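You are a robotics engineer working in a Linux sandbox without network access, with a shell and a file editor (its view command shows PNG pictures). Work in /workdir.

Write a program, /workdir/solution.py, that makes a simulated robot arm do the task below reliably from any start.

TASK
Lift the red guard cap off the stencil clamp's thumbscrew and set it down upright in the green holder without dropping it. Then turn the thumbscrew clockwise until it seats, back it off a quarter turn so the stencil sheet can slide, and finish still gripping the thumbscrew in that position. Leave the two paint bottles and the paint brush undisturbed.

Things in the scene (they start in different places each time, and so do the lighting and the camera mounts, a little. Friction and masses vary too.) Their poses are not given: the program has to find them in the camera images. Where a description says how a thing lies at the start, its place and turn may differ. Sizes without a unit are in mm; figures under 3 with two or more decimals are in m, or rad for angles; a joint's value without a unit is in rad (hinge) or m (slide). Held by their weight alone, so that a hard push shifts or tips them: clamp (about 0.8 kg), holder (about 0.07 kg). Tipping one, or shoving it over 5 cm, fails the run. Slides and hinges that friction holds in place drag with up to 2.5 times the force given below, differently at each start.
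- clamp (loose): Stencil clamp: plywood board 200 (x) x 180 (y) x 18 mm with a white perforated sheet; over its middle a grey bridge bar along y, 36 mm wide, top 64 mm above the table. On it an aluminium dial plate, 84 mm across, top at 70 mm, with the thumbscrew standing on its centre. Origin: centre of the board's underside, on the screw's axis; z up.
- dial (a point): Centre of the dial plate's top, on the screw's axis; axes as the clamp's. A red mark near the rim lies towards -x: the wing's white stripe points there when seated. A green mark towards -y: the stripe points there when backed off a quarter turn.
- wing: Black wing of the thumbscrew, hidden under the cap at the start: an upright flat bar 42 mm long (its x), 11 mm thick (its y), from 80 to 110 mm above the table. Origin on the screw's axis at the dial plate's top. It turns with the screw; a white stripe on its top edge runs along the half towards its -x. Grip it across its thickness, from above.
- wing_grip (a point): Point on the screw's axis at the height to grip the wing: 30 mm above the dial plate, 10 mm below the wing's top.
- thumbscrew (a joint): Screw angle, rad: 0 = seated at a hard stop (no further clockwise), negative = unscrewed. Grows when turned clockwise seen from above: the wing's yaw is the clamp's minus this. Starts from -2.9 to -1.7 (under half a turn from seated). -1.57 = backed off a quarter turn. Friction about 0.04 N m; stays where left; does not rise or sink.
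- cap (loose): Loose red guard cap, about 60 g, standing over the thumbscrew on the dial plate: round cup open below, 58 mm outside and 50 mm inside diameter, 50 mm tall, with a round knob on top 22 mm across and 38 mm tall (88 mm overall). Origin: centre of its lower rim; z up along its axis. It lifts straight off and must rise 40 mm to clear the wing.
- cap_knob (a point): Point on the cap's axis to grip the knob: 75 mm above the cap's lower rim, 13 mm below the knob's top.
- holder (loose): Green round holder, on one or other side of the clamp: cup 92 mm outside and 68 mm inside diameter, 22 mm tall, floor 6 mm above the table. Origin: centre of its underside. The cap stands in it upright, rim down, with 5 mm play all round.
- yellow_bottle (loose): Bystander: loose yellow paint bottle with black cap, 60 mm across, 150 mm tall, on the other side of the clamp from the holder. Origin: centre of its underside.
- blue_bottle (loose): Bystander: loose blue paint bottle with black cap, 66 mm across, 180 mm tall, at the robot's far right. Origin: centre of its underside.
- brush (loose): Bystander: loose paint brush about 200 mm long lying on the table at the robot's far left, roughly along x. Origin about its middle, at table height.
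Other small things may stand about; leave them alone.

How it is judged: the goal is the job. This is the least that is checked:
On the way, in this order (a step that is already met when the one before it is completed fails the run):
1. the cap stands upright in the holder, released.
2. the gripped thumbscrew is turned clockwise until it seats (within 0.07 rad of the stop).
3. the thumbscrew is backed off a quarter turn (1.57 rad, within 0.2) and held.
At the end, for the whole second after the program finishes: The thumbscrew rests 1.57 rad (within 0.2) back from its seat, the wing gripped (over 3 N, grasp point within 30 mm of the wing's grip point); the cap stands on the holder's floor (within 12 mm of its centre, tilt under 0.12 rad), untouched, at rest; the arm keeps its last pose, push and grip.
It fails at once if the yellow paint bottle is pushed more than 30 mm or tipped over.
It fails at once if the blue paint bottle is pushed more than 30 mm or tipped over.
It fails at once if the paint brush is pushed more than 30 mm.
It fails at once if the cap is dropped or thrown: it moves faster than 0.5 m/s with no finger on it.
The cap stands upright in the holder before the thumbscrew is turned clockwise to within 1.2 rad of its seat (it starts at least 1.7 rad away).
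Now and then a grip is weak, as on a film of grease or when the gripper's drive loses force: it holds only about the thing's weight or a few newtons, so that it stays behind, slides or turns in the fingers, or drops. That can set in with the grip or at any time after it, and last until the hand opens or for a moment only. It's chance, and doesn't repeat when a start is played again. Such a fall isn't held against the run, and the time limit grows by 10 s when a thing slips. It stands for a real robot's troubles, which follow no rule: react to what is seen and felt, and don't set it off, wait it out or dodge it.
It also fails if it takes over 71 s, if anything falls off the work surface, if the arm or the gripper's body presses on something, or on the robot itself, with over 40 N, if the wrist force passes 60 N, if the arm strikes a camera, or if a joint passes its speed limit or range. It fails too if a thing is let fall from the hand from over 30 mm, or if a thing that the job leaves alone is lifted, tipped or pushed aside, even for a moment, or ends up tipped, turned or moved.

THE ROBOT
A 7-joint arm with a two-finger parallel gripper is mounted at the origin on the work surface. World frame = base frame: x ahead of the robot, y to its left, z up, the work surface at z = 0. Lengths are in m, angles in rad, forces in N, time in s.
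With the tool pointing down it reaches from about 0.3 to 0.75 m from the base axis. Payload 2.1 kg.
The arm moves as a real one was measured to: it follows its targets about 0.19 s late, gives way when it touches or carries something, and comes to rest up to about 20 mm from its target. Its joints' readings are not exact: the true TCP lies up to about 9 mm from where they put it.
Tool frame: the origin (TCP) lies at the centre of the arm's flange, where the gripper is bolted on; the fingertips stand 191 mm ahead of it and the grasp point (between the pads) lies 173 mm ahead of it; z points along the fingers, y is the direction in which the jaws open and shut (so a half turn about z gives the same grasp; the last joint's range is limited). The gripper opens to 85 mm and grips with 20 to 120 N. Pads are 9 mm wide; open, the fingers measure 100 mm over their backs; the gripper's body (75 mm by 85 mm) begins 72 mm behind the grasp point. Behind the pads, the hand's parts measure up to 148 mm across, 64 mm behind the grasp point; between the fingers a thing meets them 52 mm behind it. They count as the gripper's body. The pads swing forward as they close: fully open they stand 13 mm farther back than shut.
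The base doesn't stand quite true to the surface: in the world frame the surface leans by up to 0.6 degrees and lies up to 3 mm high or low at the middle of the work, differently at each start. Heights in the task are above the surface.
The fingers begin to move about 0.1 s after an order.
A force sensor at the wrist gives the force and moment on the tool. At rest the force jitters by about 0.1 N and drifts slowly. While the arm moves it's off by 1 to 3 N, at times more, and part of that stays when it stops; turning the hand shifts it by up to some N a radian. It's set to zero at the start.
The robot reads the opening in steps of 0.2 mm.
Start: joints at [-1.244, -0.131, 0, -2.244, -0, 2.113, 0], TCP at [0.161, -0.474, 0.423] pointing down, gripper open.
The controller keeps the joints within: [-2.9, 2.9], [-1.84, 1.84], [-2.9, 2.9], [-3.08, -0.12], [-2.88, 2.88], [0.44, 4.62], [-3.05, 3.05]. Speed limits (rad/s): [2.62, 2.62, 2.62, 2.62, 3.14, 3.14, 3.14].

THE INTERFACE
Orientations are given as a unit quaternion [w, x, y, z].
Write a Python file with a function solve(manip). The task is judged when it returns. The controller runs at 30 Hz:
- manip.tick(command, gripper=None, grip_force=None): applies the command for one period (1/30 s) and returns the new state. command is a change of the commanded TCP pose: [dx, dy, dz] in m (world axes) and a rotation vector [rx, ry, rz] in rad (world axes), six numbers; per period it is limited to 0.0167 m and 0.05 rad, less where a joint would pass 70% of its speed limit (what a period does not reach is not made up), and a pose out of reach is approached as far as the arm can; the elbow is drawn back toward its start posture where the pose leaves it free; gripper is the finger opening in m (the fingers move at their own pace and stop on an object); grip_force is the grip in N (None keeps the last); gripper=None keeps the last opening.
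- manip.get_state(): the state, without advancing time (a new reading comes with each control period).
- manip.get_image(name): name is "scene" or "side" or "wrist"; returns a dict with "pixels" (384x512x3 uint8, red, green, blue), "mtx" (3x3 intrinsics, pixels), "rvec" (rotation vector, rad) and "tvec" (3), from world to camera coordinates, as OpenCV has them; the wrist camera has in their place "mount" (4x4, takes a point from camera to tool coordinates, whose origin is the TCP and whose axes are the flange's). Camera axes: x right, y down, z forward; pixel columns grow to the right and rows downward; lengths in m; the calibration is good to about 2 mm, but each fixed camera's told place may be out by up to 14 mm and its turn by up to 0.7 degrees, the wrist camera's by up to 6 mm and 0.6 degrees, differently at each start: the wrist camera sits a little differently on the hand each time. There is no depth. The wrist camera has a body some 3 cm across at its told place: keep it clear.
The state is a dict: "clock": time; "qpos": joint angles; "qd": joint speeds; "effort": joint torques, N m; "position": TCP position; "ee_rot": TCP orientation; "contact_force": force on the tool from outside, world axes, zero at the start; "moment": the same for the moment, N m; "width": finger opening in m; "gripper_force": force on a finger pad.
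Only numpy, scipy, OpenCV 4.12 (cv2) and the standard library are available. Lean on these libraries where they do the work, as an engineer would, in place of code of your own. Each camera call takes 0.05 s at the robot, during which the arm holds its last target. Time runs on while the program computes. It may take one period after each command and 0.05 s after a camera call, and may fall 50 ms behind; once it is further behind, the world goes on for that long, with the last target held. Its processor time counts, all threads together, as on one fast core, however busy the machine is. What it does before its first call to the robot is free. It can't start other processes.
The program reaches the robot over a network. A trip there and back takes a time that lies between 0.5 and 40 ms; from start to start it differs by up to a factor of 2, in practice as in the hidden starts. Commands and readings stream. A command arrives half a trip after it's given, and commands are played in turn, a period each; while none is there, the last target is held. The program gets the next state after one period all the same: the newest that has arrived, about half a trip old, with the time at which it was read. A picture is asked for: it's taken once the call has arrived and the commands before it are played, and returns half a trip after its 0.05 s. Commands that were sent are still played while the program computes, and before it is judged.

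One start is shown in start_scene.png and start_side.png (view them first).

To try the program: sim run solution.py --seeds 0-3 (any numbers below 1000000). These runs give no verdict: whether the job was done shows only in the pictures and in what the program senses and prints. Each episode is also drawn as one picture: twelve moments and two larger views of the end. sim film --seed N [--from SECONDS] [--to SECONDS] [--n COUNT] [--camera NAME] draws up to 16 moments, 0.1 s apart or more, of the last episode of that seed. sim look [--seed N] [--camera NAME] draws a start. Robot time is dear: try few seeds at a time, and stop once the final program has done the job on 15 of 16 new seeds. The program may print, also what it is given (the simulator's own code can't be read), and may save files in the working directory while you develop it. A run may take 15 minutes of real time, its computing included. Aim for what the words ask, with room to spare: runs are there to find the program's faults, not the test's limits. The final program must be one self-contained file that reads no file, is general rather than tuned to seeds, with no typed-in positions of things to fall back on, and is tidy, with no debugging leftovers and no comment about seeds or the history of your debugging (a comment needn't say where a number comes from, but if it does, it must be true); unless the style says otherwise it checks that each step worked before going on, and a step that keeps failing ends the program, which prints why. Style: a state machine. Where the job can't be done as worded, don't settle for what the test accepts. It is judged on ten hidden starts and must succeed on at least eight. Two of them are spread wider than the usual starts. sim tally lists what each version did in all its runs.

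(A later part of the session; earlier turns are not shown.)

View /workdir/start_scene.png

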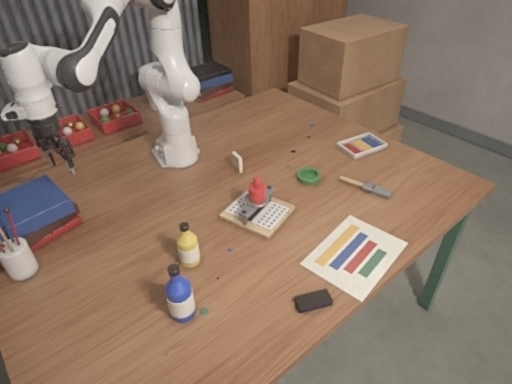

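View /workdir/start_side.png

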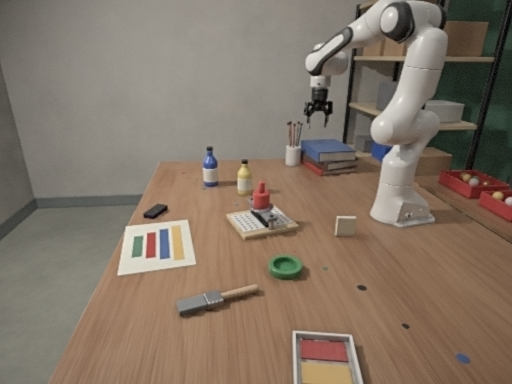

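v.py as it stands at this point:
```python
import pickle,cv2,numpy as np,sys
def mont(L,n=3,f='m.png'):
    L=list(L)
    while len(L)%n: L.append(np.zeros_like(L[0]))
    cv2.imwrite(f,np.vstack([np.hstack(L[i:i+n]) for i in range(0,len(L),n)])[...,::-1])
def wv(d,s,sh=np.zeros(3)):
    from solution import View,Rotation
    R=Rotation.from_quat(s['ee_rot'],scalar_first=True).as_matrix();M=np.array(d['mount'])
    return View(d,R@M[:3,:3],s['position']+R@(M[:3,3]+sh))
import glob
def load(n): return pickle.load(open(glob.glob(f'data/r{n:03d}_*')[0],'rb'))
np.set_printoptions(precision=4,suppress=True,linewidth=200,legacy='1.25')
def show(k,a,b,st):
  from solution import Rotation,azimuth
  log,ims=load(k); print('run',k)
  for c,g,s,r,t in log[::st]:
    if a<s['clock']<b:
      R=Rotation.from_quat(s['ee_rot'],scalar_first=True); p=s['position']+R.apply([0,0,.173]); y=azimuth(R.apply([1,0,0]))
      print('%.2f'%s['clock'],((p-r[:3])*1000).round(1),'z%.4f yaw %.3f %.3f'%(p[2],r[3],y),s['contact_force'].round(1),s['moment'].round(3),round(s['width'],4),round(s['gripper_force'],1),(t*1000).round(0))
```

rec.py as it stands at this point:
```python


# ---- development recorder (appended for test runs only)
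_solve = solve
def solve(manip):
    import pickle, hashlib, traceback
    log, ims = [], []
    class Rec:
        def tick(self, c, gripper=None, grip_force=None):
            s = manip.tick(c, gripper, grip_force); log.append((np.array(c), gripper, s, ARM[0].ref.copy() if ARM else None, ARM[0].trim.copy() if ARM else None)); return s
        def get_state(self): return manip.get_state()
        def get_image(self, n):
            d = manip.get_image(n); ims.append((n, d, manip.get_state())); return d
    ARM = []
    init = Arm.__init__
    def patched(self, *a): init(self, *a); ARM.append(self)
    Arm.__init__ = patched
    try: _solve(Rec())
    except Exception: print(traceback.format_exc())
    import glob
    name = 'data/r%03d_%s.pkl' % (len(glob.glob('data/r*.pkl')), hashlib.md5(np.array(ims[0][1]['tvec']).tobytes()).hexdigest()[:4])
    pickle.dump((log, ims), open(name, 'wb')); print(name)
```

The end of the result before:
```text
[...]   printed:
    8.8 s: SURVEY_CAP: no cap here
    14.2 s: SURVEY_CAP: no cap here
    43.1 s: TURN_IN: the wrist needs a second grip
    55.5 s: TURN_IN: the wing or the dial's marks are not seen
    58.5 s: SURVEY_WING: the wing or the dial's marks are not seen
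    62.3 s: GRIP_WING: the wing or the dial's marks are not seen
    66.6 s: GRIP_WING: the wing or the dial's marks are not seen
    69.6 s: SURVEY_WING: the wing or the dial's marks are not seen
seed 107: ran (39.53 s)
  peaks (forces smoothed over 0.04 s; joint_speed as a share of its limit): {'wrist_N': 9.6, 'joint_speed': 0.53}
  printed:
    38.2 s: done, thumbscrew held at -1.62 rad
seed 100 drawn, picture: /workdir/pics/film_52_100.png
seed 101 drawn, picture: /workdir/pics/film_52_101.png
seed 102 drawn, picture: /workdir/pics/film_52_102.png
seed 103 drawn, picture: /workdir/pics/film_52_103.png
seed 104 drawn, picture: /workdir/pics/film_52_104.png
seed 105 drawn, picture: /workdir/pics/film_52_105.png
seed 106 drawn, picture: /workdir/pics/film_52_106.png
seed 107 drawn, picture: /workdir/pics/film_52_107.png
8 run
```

```bash
cd /workdir; cat solution.py trace.py.txt rec.py > dev.py; sim run dev.py --seeds 101,106
```

View /workdir/pics/film_52_101.png

View /workdir/pics/film_52_106.png

```text
seed 101: ran (29.85 s)
  peaks (forces smoothed over 0.04 s; joint_speed as a share of its limit): {'wrist_N': 6.71, 'joint_speed': 0.5}
  printed:
    18.9 s: LOWER_CAP: the cap touched before the holder's floor
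      [18.9 lower_cap -> LOWER_CAP] cap-holder [0.0035 0.0004 0.0582]
    22.2 s: LOWER_CAP: the cap touched before the holder's floor
      [22.2 lower_cap -> LOWER_CAP] cap-holder [0.0027 0.     0.0593]
    25.4 s: LOWER_CAP: the cap touched before the holder's floor
      [25.4 lower_cap -> LOWER_CAP] cap-holder [ 0.0002 -0.0006  0.0618]
    28.6 s: giving up in LOWER_CAP: the cap touched before the holder's floor
    data/r042_2385.pkl
seed 106: stopped at 71.00 s: out of time (71.0 s)
  peaks (forces smoothed over 0.04 s; joint_speed as a share of its limit): {'wrist_N': 10.37, 'joint_speed': 0.52}
  printed:
    8.8 s: SURVEY_CAP: no cap here
      [8.8 survey_cap -> SURVEY_CAP] 
    14.2 s: SURVEY_CAP: no cap here
      [14.2 survey_cap -> LOCATE] 
      [31.6 lower_cap -> CHECK_CAP] cap-holder [0.0003 0.     0.0328]
      [41.9 grip_wing -> TURN_IN] angle -2.797 clamp -0.012 dial [ 0.5161 -0.0666  0.0712]
    43.1 s: TURN_IN: the wrist needs a second grip
      [43.1 turn_in -> RELEASE_WING] angle -2.797 clamp -0.012 dial [ 0.5161 -0.0666  0.0712]
      [43.8 release_wing -> SURVEY_WING] 
      [52.8 grip_wing -> TURN_IN] angle -1.977 clamp -0.028 dial [ 0.5159 -0.0667  0.0712]
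    55.5 s: TURN_IN: the wing or the dial's marks are not seen
      [55.5 turn_in -> RELEASE_WING] angle -1.977 clamp -0.028 dial [ 0.5159 -0.0667  0.0712]
      [56.2 release_wing -> SURVEY_WING] 
    58.5 s: SURVEY_WING: the wing or the dial's marks are not seen
      [58.5 survey_wing -> SURVEY_WING] 
    62.3 s: GRIP_WING: the wing or the dial's marks are not seen
      [62.3 grip_wing -> RELEASE_WING] angle -0.131 clamp -0.021 dial [ 0.5158 -0.0676  0.0712]
      [63.0 release_wing -> SURVEY_WING] 
    66.6 s: GRIP_WING: the wing or the dial's marks are not seen
      [66.6 grip_wing -> RELEASE_WING] angle -0.128 clamp -0.022 dial [ 0.5166 -0.0683  0.0711]
      [67.3 release_wing -> SURVEY_WING] 
    69.6 s: SURVEY_WING: the wing or the dial's marks are not seen
      [69.6 survey_wing -> SURVEY_WING] 
seed 101 drawn, picture: /workdir/pics/film_54_101.png
seed 106 drawn, picture: /workdir/pics/film_54_106.png
2 run
```

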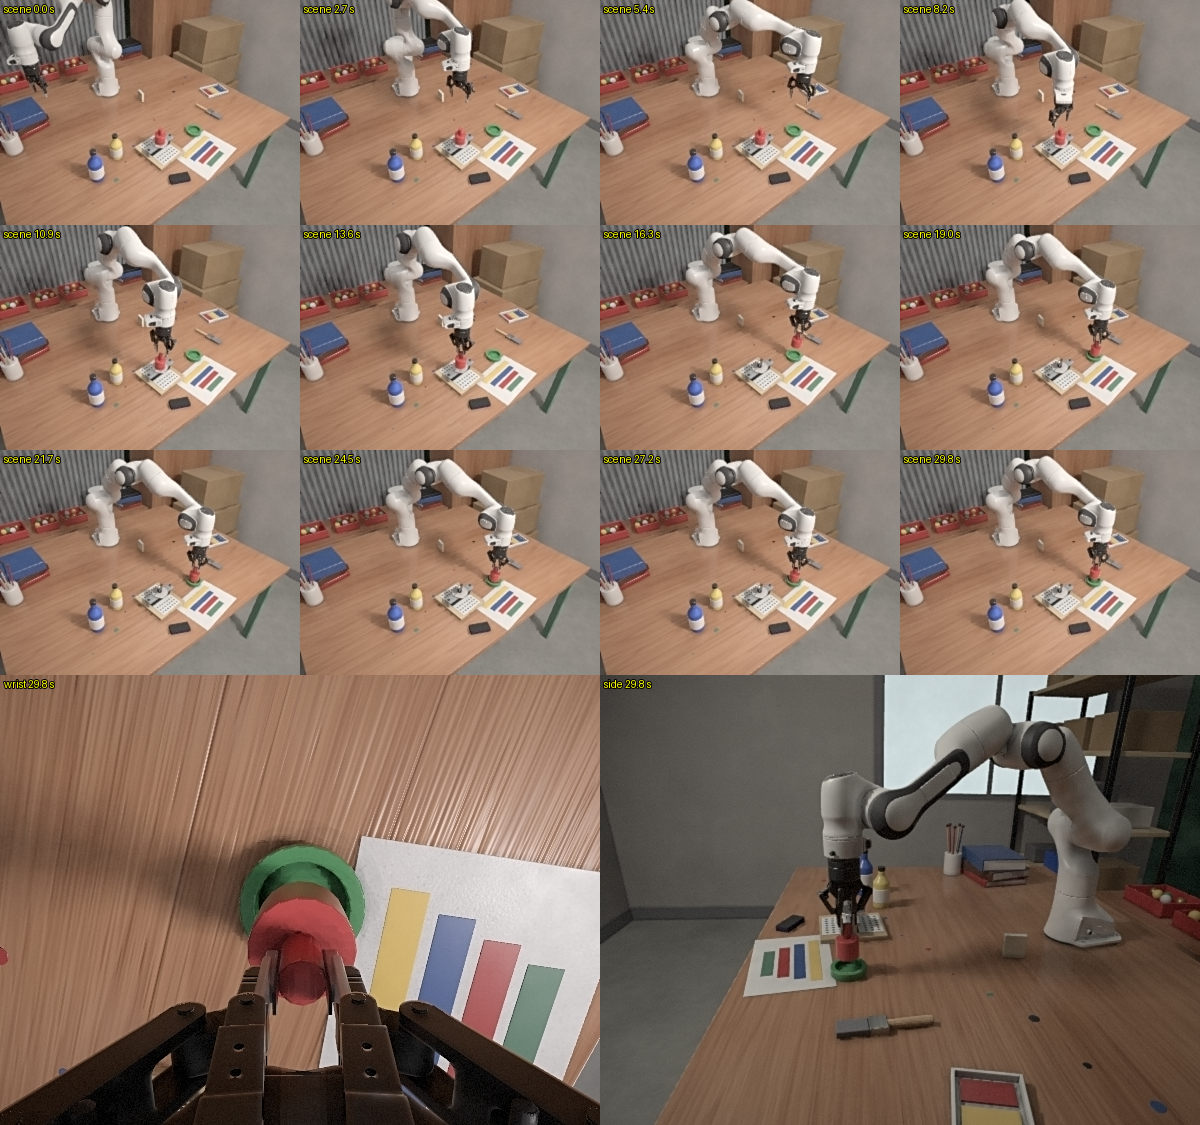

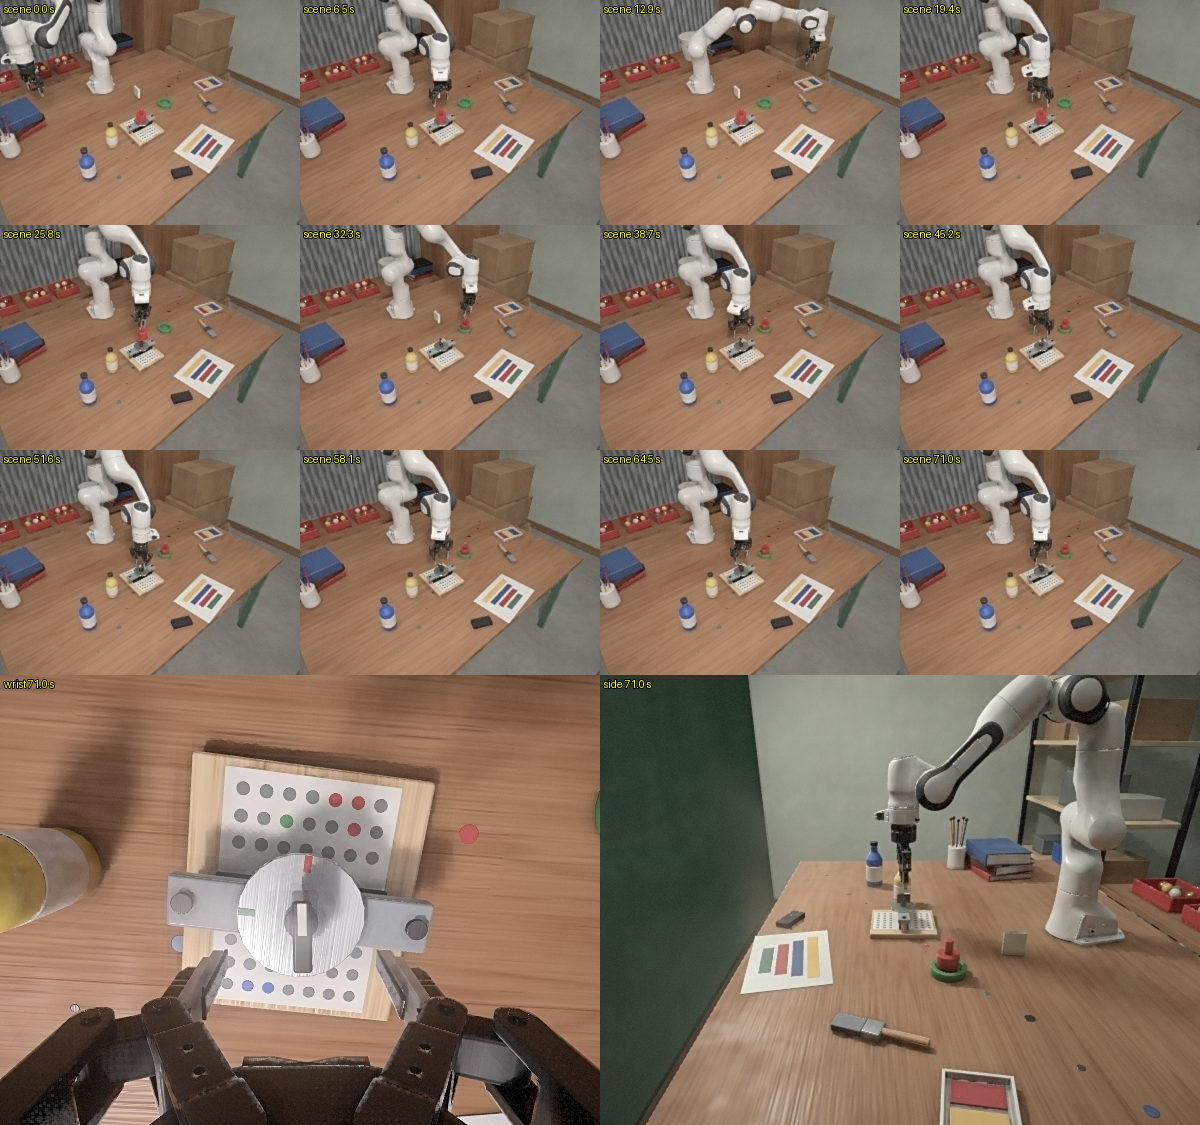

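```bash
cd /workdir; sed -i "s/s = manip.tick(c, gripper, grip_force);/s = manip.tick(c, gripper, grip_force); assert s['clock'] < 69.8, 'time';/" rec.py; cat solution.py trace.py.txt rec.py > dev.py; sim run dev.py --seeds 106 | tail -3; python3 -c "
from v import *
show(42,17.0,18.6,2); show(42,23.3,25.1,3)
log,ims=load(43)
W=[x for x in ims if x[0]=='wrist']; print([round(x[2]['clock'],1) for x in W])
mont([cv2.resize(x[1]['pixels'][110:300,165:355],None,fx=2,fy=2,interpolation=cv2.INTER_CUBIC) for x in W],5)
"
```

View /workdir/m.png

```text
    data/r043_09eb.pkl
seed 106 drawn, picture: /workdir/pics/film_55_106.png
1 run
run 42
17.04 [-0.5  0.1 -1.1] z0.1193 yaw -1.247 -1.246 [-0.3  0.3 -0.5] [ 0.011 -0.058 -0.016] 0.0201 40.6 [  4.   1.  13.  -7. -17.   2.]
17.16 [-0.2 -0.1 -0.7] z0.1194 yaw -1.247 -1.246 [-0.3  0.2 -0.4] [ 0.002 -0.05  -0.01 ] 0.0201 40.6 [  4.   1.  14.  -6. -17.   2.]
17.23 [ 0.1 -0.5  1.1] z0.1194 yaw -1.247 -1.247 [-0.3  0.3 -0.6] [ 0.008 -0.052 -0.023] 0.0201 40.6 [  4.   1.  14.  -6. -17.   2.]
17.29 [ 0.5 -1.   3.9] z0.1195 yaw -1.247 -1.247 [-0.4  0.1 -0.6] [-0.013 -0.048 -0.024] 0.0201 40.6 [  4.   1.  15.  -6. -18.   2.]
17.36 [ 0.9 -1.4  6.6] z0.1194 yaw -1.247 -1.247 [-0.2 -0.  -0.6] [ 0.004 -0.044 -0.02 ] 0.0201 40.6 [  4.   1.  15.  -6. -18.   2.]
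17.43 [ 1.2 -1.5  8.2] z0.1192 yaw -1.247 -1.247 [-0.4  0.1 -0.6] [-0.002 -0.052 -0.021] 0.0201 40.6 [  4.   1.  15.  -5. -18.   2.]
17.49 [ 1.  -1.2  7.6] z0.1184 yaw -1.247 -1.246 [-0.1  0.5 -0.2] [ 0.003 -0.048 -0.012] 0.0201 40.6 [  4.   1.  14.  -5. -18.   2.]
17.56 [ 0.6 -0.9  6.3] z0.1171 yaw -1.247 -1.246 [ 0.1  0.2 -0.8] [ 0.007 -0.043 -0.006] 0.0201 40.6 [  4.   1.  14.  -5. -18.   2.]
17.62 [ 0.1 -0.7  4.9] z0.1156 yaw -1.247 -1.245 [-0.1  0.3 -0.6] [ 0.01  -0.03  -0.009] 0.0201 40.6 [  3.   2.  13.  -4. -18.   2.]
17.69 [-0.3 -0.5  3.3] z0.1141 yaw -1.247 -1.245 [ 0.1  0.3 -0.6] [ 0.005 -0.037 -0.004] 0.0201 40.6 [  3.   2.  12.  -4. -18.   2.]
17.76 [-0.6 -0.4  1.9] z0.1127 yaw -1.247 -1.245 [-0.5 -0.1 -0.4] [ 0.008 -0.03  -0.002] 0.0201 40.6 [  4.   2.  12.  -3. -18.   2.]
17.82 [-0.6 -0.5  0.9] z0.1117 yaw -1.247 -1.245 [ 0.1  0.4 -0.4] [ 0.005 -0.037 -0.003] 0.0201 40.6 [  4.   2.  12.  -3. -18.   2.]
17.89 [-0.5 -0.6  0.4] z0.1111 yaw -1.247 -1.245 [-0.3  0.1 -0.9] [ 0.004 -0.051 -0.012] 0.0201 40.6 [  4.   2.  11.  -2. -18.   1.]
17.96 [-0.5 -0.8  0. ] z0.1108 yaw -1.247 -1.245 [-0.2 -0.  -0.9] [ 0.013 -0.046 -0.011] 0.0201 40.6 [  4.   2.  11.  -2. -18.   1.]
18.02 [-0.3 -0.9  0.9] z0.1108 yaw -1.247 -1.245 [-0.3 -0.2 -0.4] [ 0.008 -0.041 -0.006] 0.0201 40.6 [  4.   2.  11.  -1. -18.   1.]
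18.09 [-0.2 -1.   2.5] z0.1108 yaw -1.247 -1.245 [-0.2  0.1 -0.5] [ 0.011 -0.043 -0.016] 0.0201 40.6 [  4.   2.  11.  -1. -18.   1.]
18.16 [-0.2 -0.9  4.1] z0.1108 yaw -1.247 -1.245 [-0.4  0.  -0.3] [-0.    -0.035 -0.014] 0.0201 40.6 [  4.   3.  11.   0. -18.   1.]
18.23 [-0.  -0.9  5.3] z0.1103 yaw -1.247 -1.245 [-0.4  0.1 -0.4] [ 0.006 -0.033 -0.008] 0.0201 40.6 [  5.   3.  11.   1. -17.   1.]
18.29 [ 0.1 -0.7  6.1] z0.1094 yaw -1.247 -1.245 [-0.4 -0.1 -0.4] [-0.002 -0.04  -0.014] 0.0201 40.6 [  5.   3.  11.   1. -17.   0.]
18.36 [ 0.2 -0.5  6.3] z0.1079 yaw -1.247 -1.245 [-0.2 -0.  -0.3] [ 0.006 -0.041 -0.016] 0.0201 40.6 [  5.   4.  11.   2. -17.   0.]
18.43 [ 0.3 -0.3  6.1] z0.1061 yaw -1.247 -1.244 [-0.2  0.4  0. ] [ 0.017 -0.041 -0.018] 0.0201 40.6 [  4.   4.  11.   2. -17.   0.]
18.49 [ 0.4 -0.1  5.6] z0.1039 yaw -1.247 -1.244 [ 0.   0.3 -0.5] [ 0.028 -0.045 -0.012] 0.0201 40.6 [  4.   4.  10.   3. -17.  -0.]
18.56 [ 0.5  0.3 -0.4] z0.1028 yaw -1.244 -1.244 [-1.3 -0.8  3.1] [-0.288  0.301 -0.047] 0.0201 41.1 [  4.   4.  10.   4. -17.  -0.]
run 42
23.40 [-3.2 -0.3 -5.9] z0.1048 yaw -1.251 -1.252 [-0.3 -0.1 -0.8] [-0.006 -0.034 -0.012] 0.0201 40.6 [-1.  4. -1. 17.  4. 25.]
23.50 [-2.8  0.2 -8.5] z0.1023 yaw -1.251 -1.252 [-0.3  0.3  0. ] [ 0.057 -0.064 -0.01 ] 0.0201 40.6 [-1.  4.  0. 17.  3. 25.]
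23.60 [-2.7  0.3 -8.5] z0.1023 yaw -1.251 -1.252 [ 0.1 -0.1 -0.2] [ 0.012 -0.063 -0.002] 0.0201 40.6 [ 0.  3.  3. 17.  2. 26.]
23.70 [-2.6  0.2 -8.4] z0.1023 yaw -1.251 -1.252 [ 0.1  0.1 -0.4] [ 0.032 -0.062 -0.002] 0.0201 40.6 [ 2.  3.  6. 17.  0. 26.]
23.80 [-2.1  0.1 -7.9] z0.1028 yaw -1.251 -1.253 [-0.7 -0.2 -0.8] [ 0.012 -0.047 -0.006] 0.0201 40.6 [ 2.  3.  8. 17. -1. 26.]
23.90 [-0.7  0.1 -6.6] z0.1041 yaw -1.251 -1.253 [-0.4  0.2 -0.6] [ 0.01  -0.047 -0.009] 0.0201 40.6 [ 3.  3. 10. 18. -1. 26.]
24.00 [ 0.7  0.2 -5.1] z0.1057 yaw -1.251 -1.253 [-0.7  0.  -0.5] [ 0.005 -0.045 -0.   ] 0.0201 40.6 [ 3.  3. 11. 18. -2. 27.]
24.10 [ 1.8  0.4 -3.9] z0.1069 yaw -1.251 -1.254 [-0.4  0.  -0.4] [ 0.011 -0.049 -0.011] 0.0201 40.6 [ 3.  3. 12. 18. -1. 27.]
24.20 [ 2.4  0.5 -3.3] z0.1075 yaw -1.251 -1.254 [-0.5  0.2 -0.7] [ 0.007 -0.046 -0.011] 0.0201 40.6 [ 2.  3. 13. 18. -1. 28.]
24.30 [ 2.5  0.6 -3.1] z0.1077 yaw -1.251 -1.254 [-0.2 -0.1 -0.7] [ 0.008 -0.038 -0.016] 0.0201 40.6 [ 2.  3. 14. 17. -0. 28.]
24.40 [ 2.6  0.6 -2.8] z0.1079 yaw -1.251 -1.253 [-0.3  0.1 -0.8] [ 0.009 -0.03  -0.007] 0.0201 40.6 [ 0.  2. 15. 17.  0. 29.]
24.50 [ 2.8  0.6 -0.6] z0.1085 yaw -1.251 -1.253 [-0.3 -0.  -0.8] [ 0.002 -0.038 -0.015] 0.0201 40.6 [-0.  2. 15. 17.  1. 29.]
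24.60 [3.  0.6 2.3] z0.1089 yaw -1.251 -1.253 [-0.2 -0.  -0.5] [ 0.006 -0.037 -0.013] 0.0201 40.6 [-1.  2. 16. 17.  2. 29.]
24.70 [2.8 0.6 4.7] z0.1088 yaw -1.251 -1.252 [ 0.2  0.1 -0.5] [ 0.01  -0.051 -0.009] 0.0201 40.6 [-3.  1. 17. 17.  3. 30.]
24.80 [1.8 0.2 6. ] z0.1076 yaw -1.251 -1.252 [-0.1  0.4 -1.1] [ 0.014 -0.052 -0.014] 0.0201 40.6 [-3.  1. 16. 17.  4. 30.]
24.90 [-0.1 -0.5  6.4] z0.1055 yaw -1.251 -1.252 [ 0.5  0.1 -0.4] [ 0.004 -0.046  0.002] 0.0201 40.6 [-4.  1. 16. 17.  4. 30.]
25.00 [-2.2 -1.1  6.6] z0.1032 yaw -1.251 -1.252 [-0.4  0.1  1.5] [ 0.063 -0.095 -0.014] 0.0201 40.8 [-3.  1. 16. 17.  4. 30.]
[4.7, 8.2, 13.5, 14.3, 17.0, 19.4, 21.8, 23.3, 25.8, 27.6, 28.9, 32.9, 37.4, 38.7, 41.7, 45.4, 49.4, 52.5, 55.2, 57.3, 58.1, 59.4, 60.9, 63.1, 65.2, 65.5, 68.1, 68.7]
```

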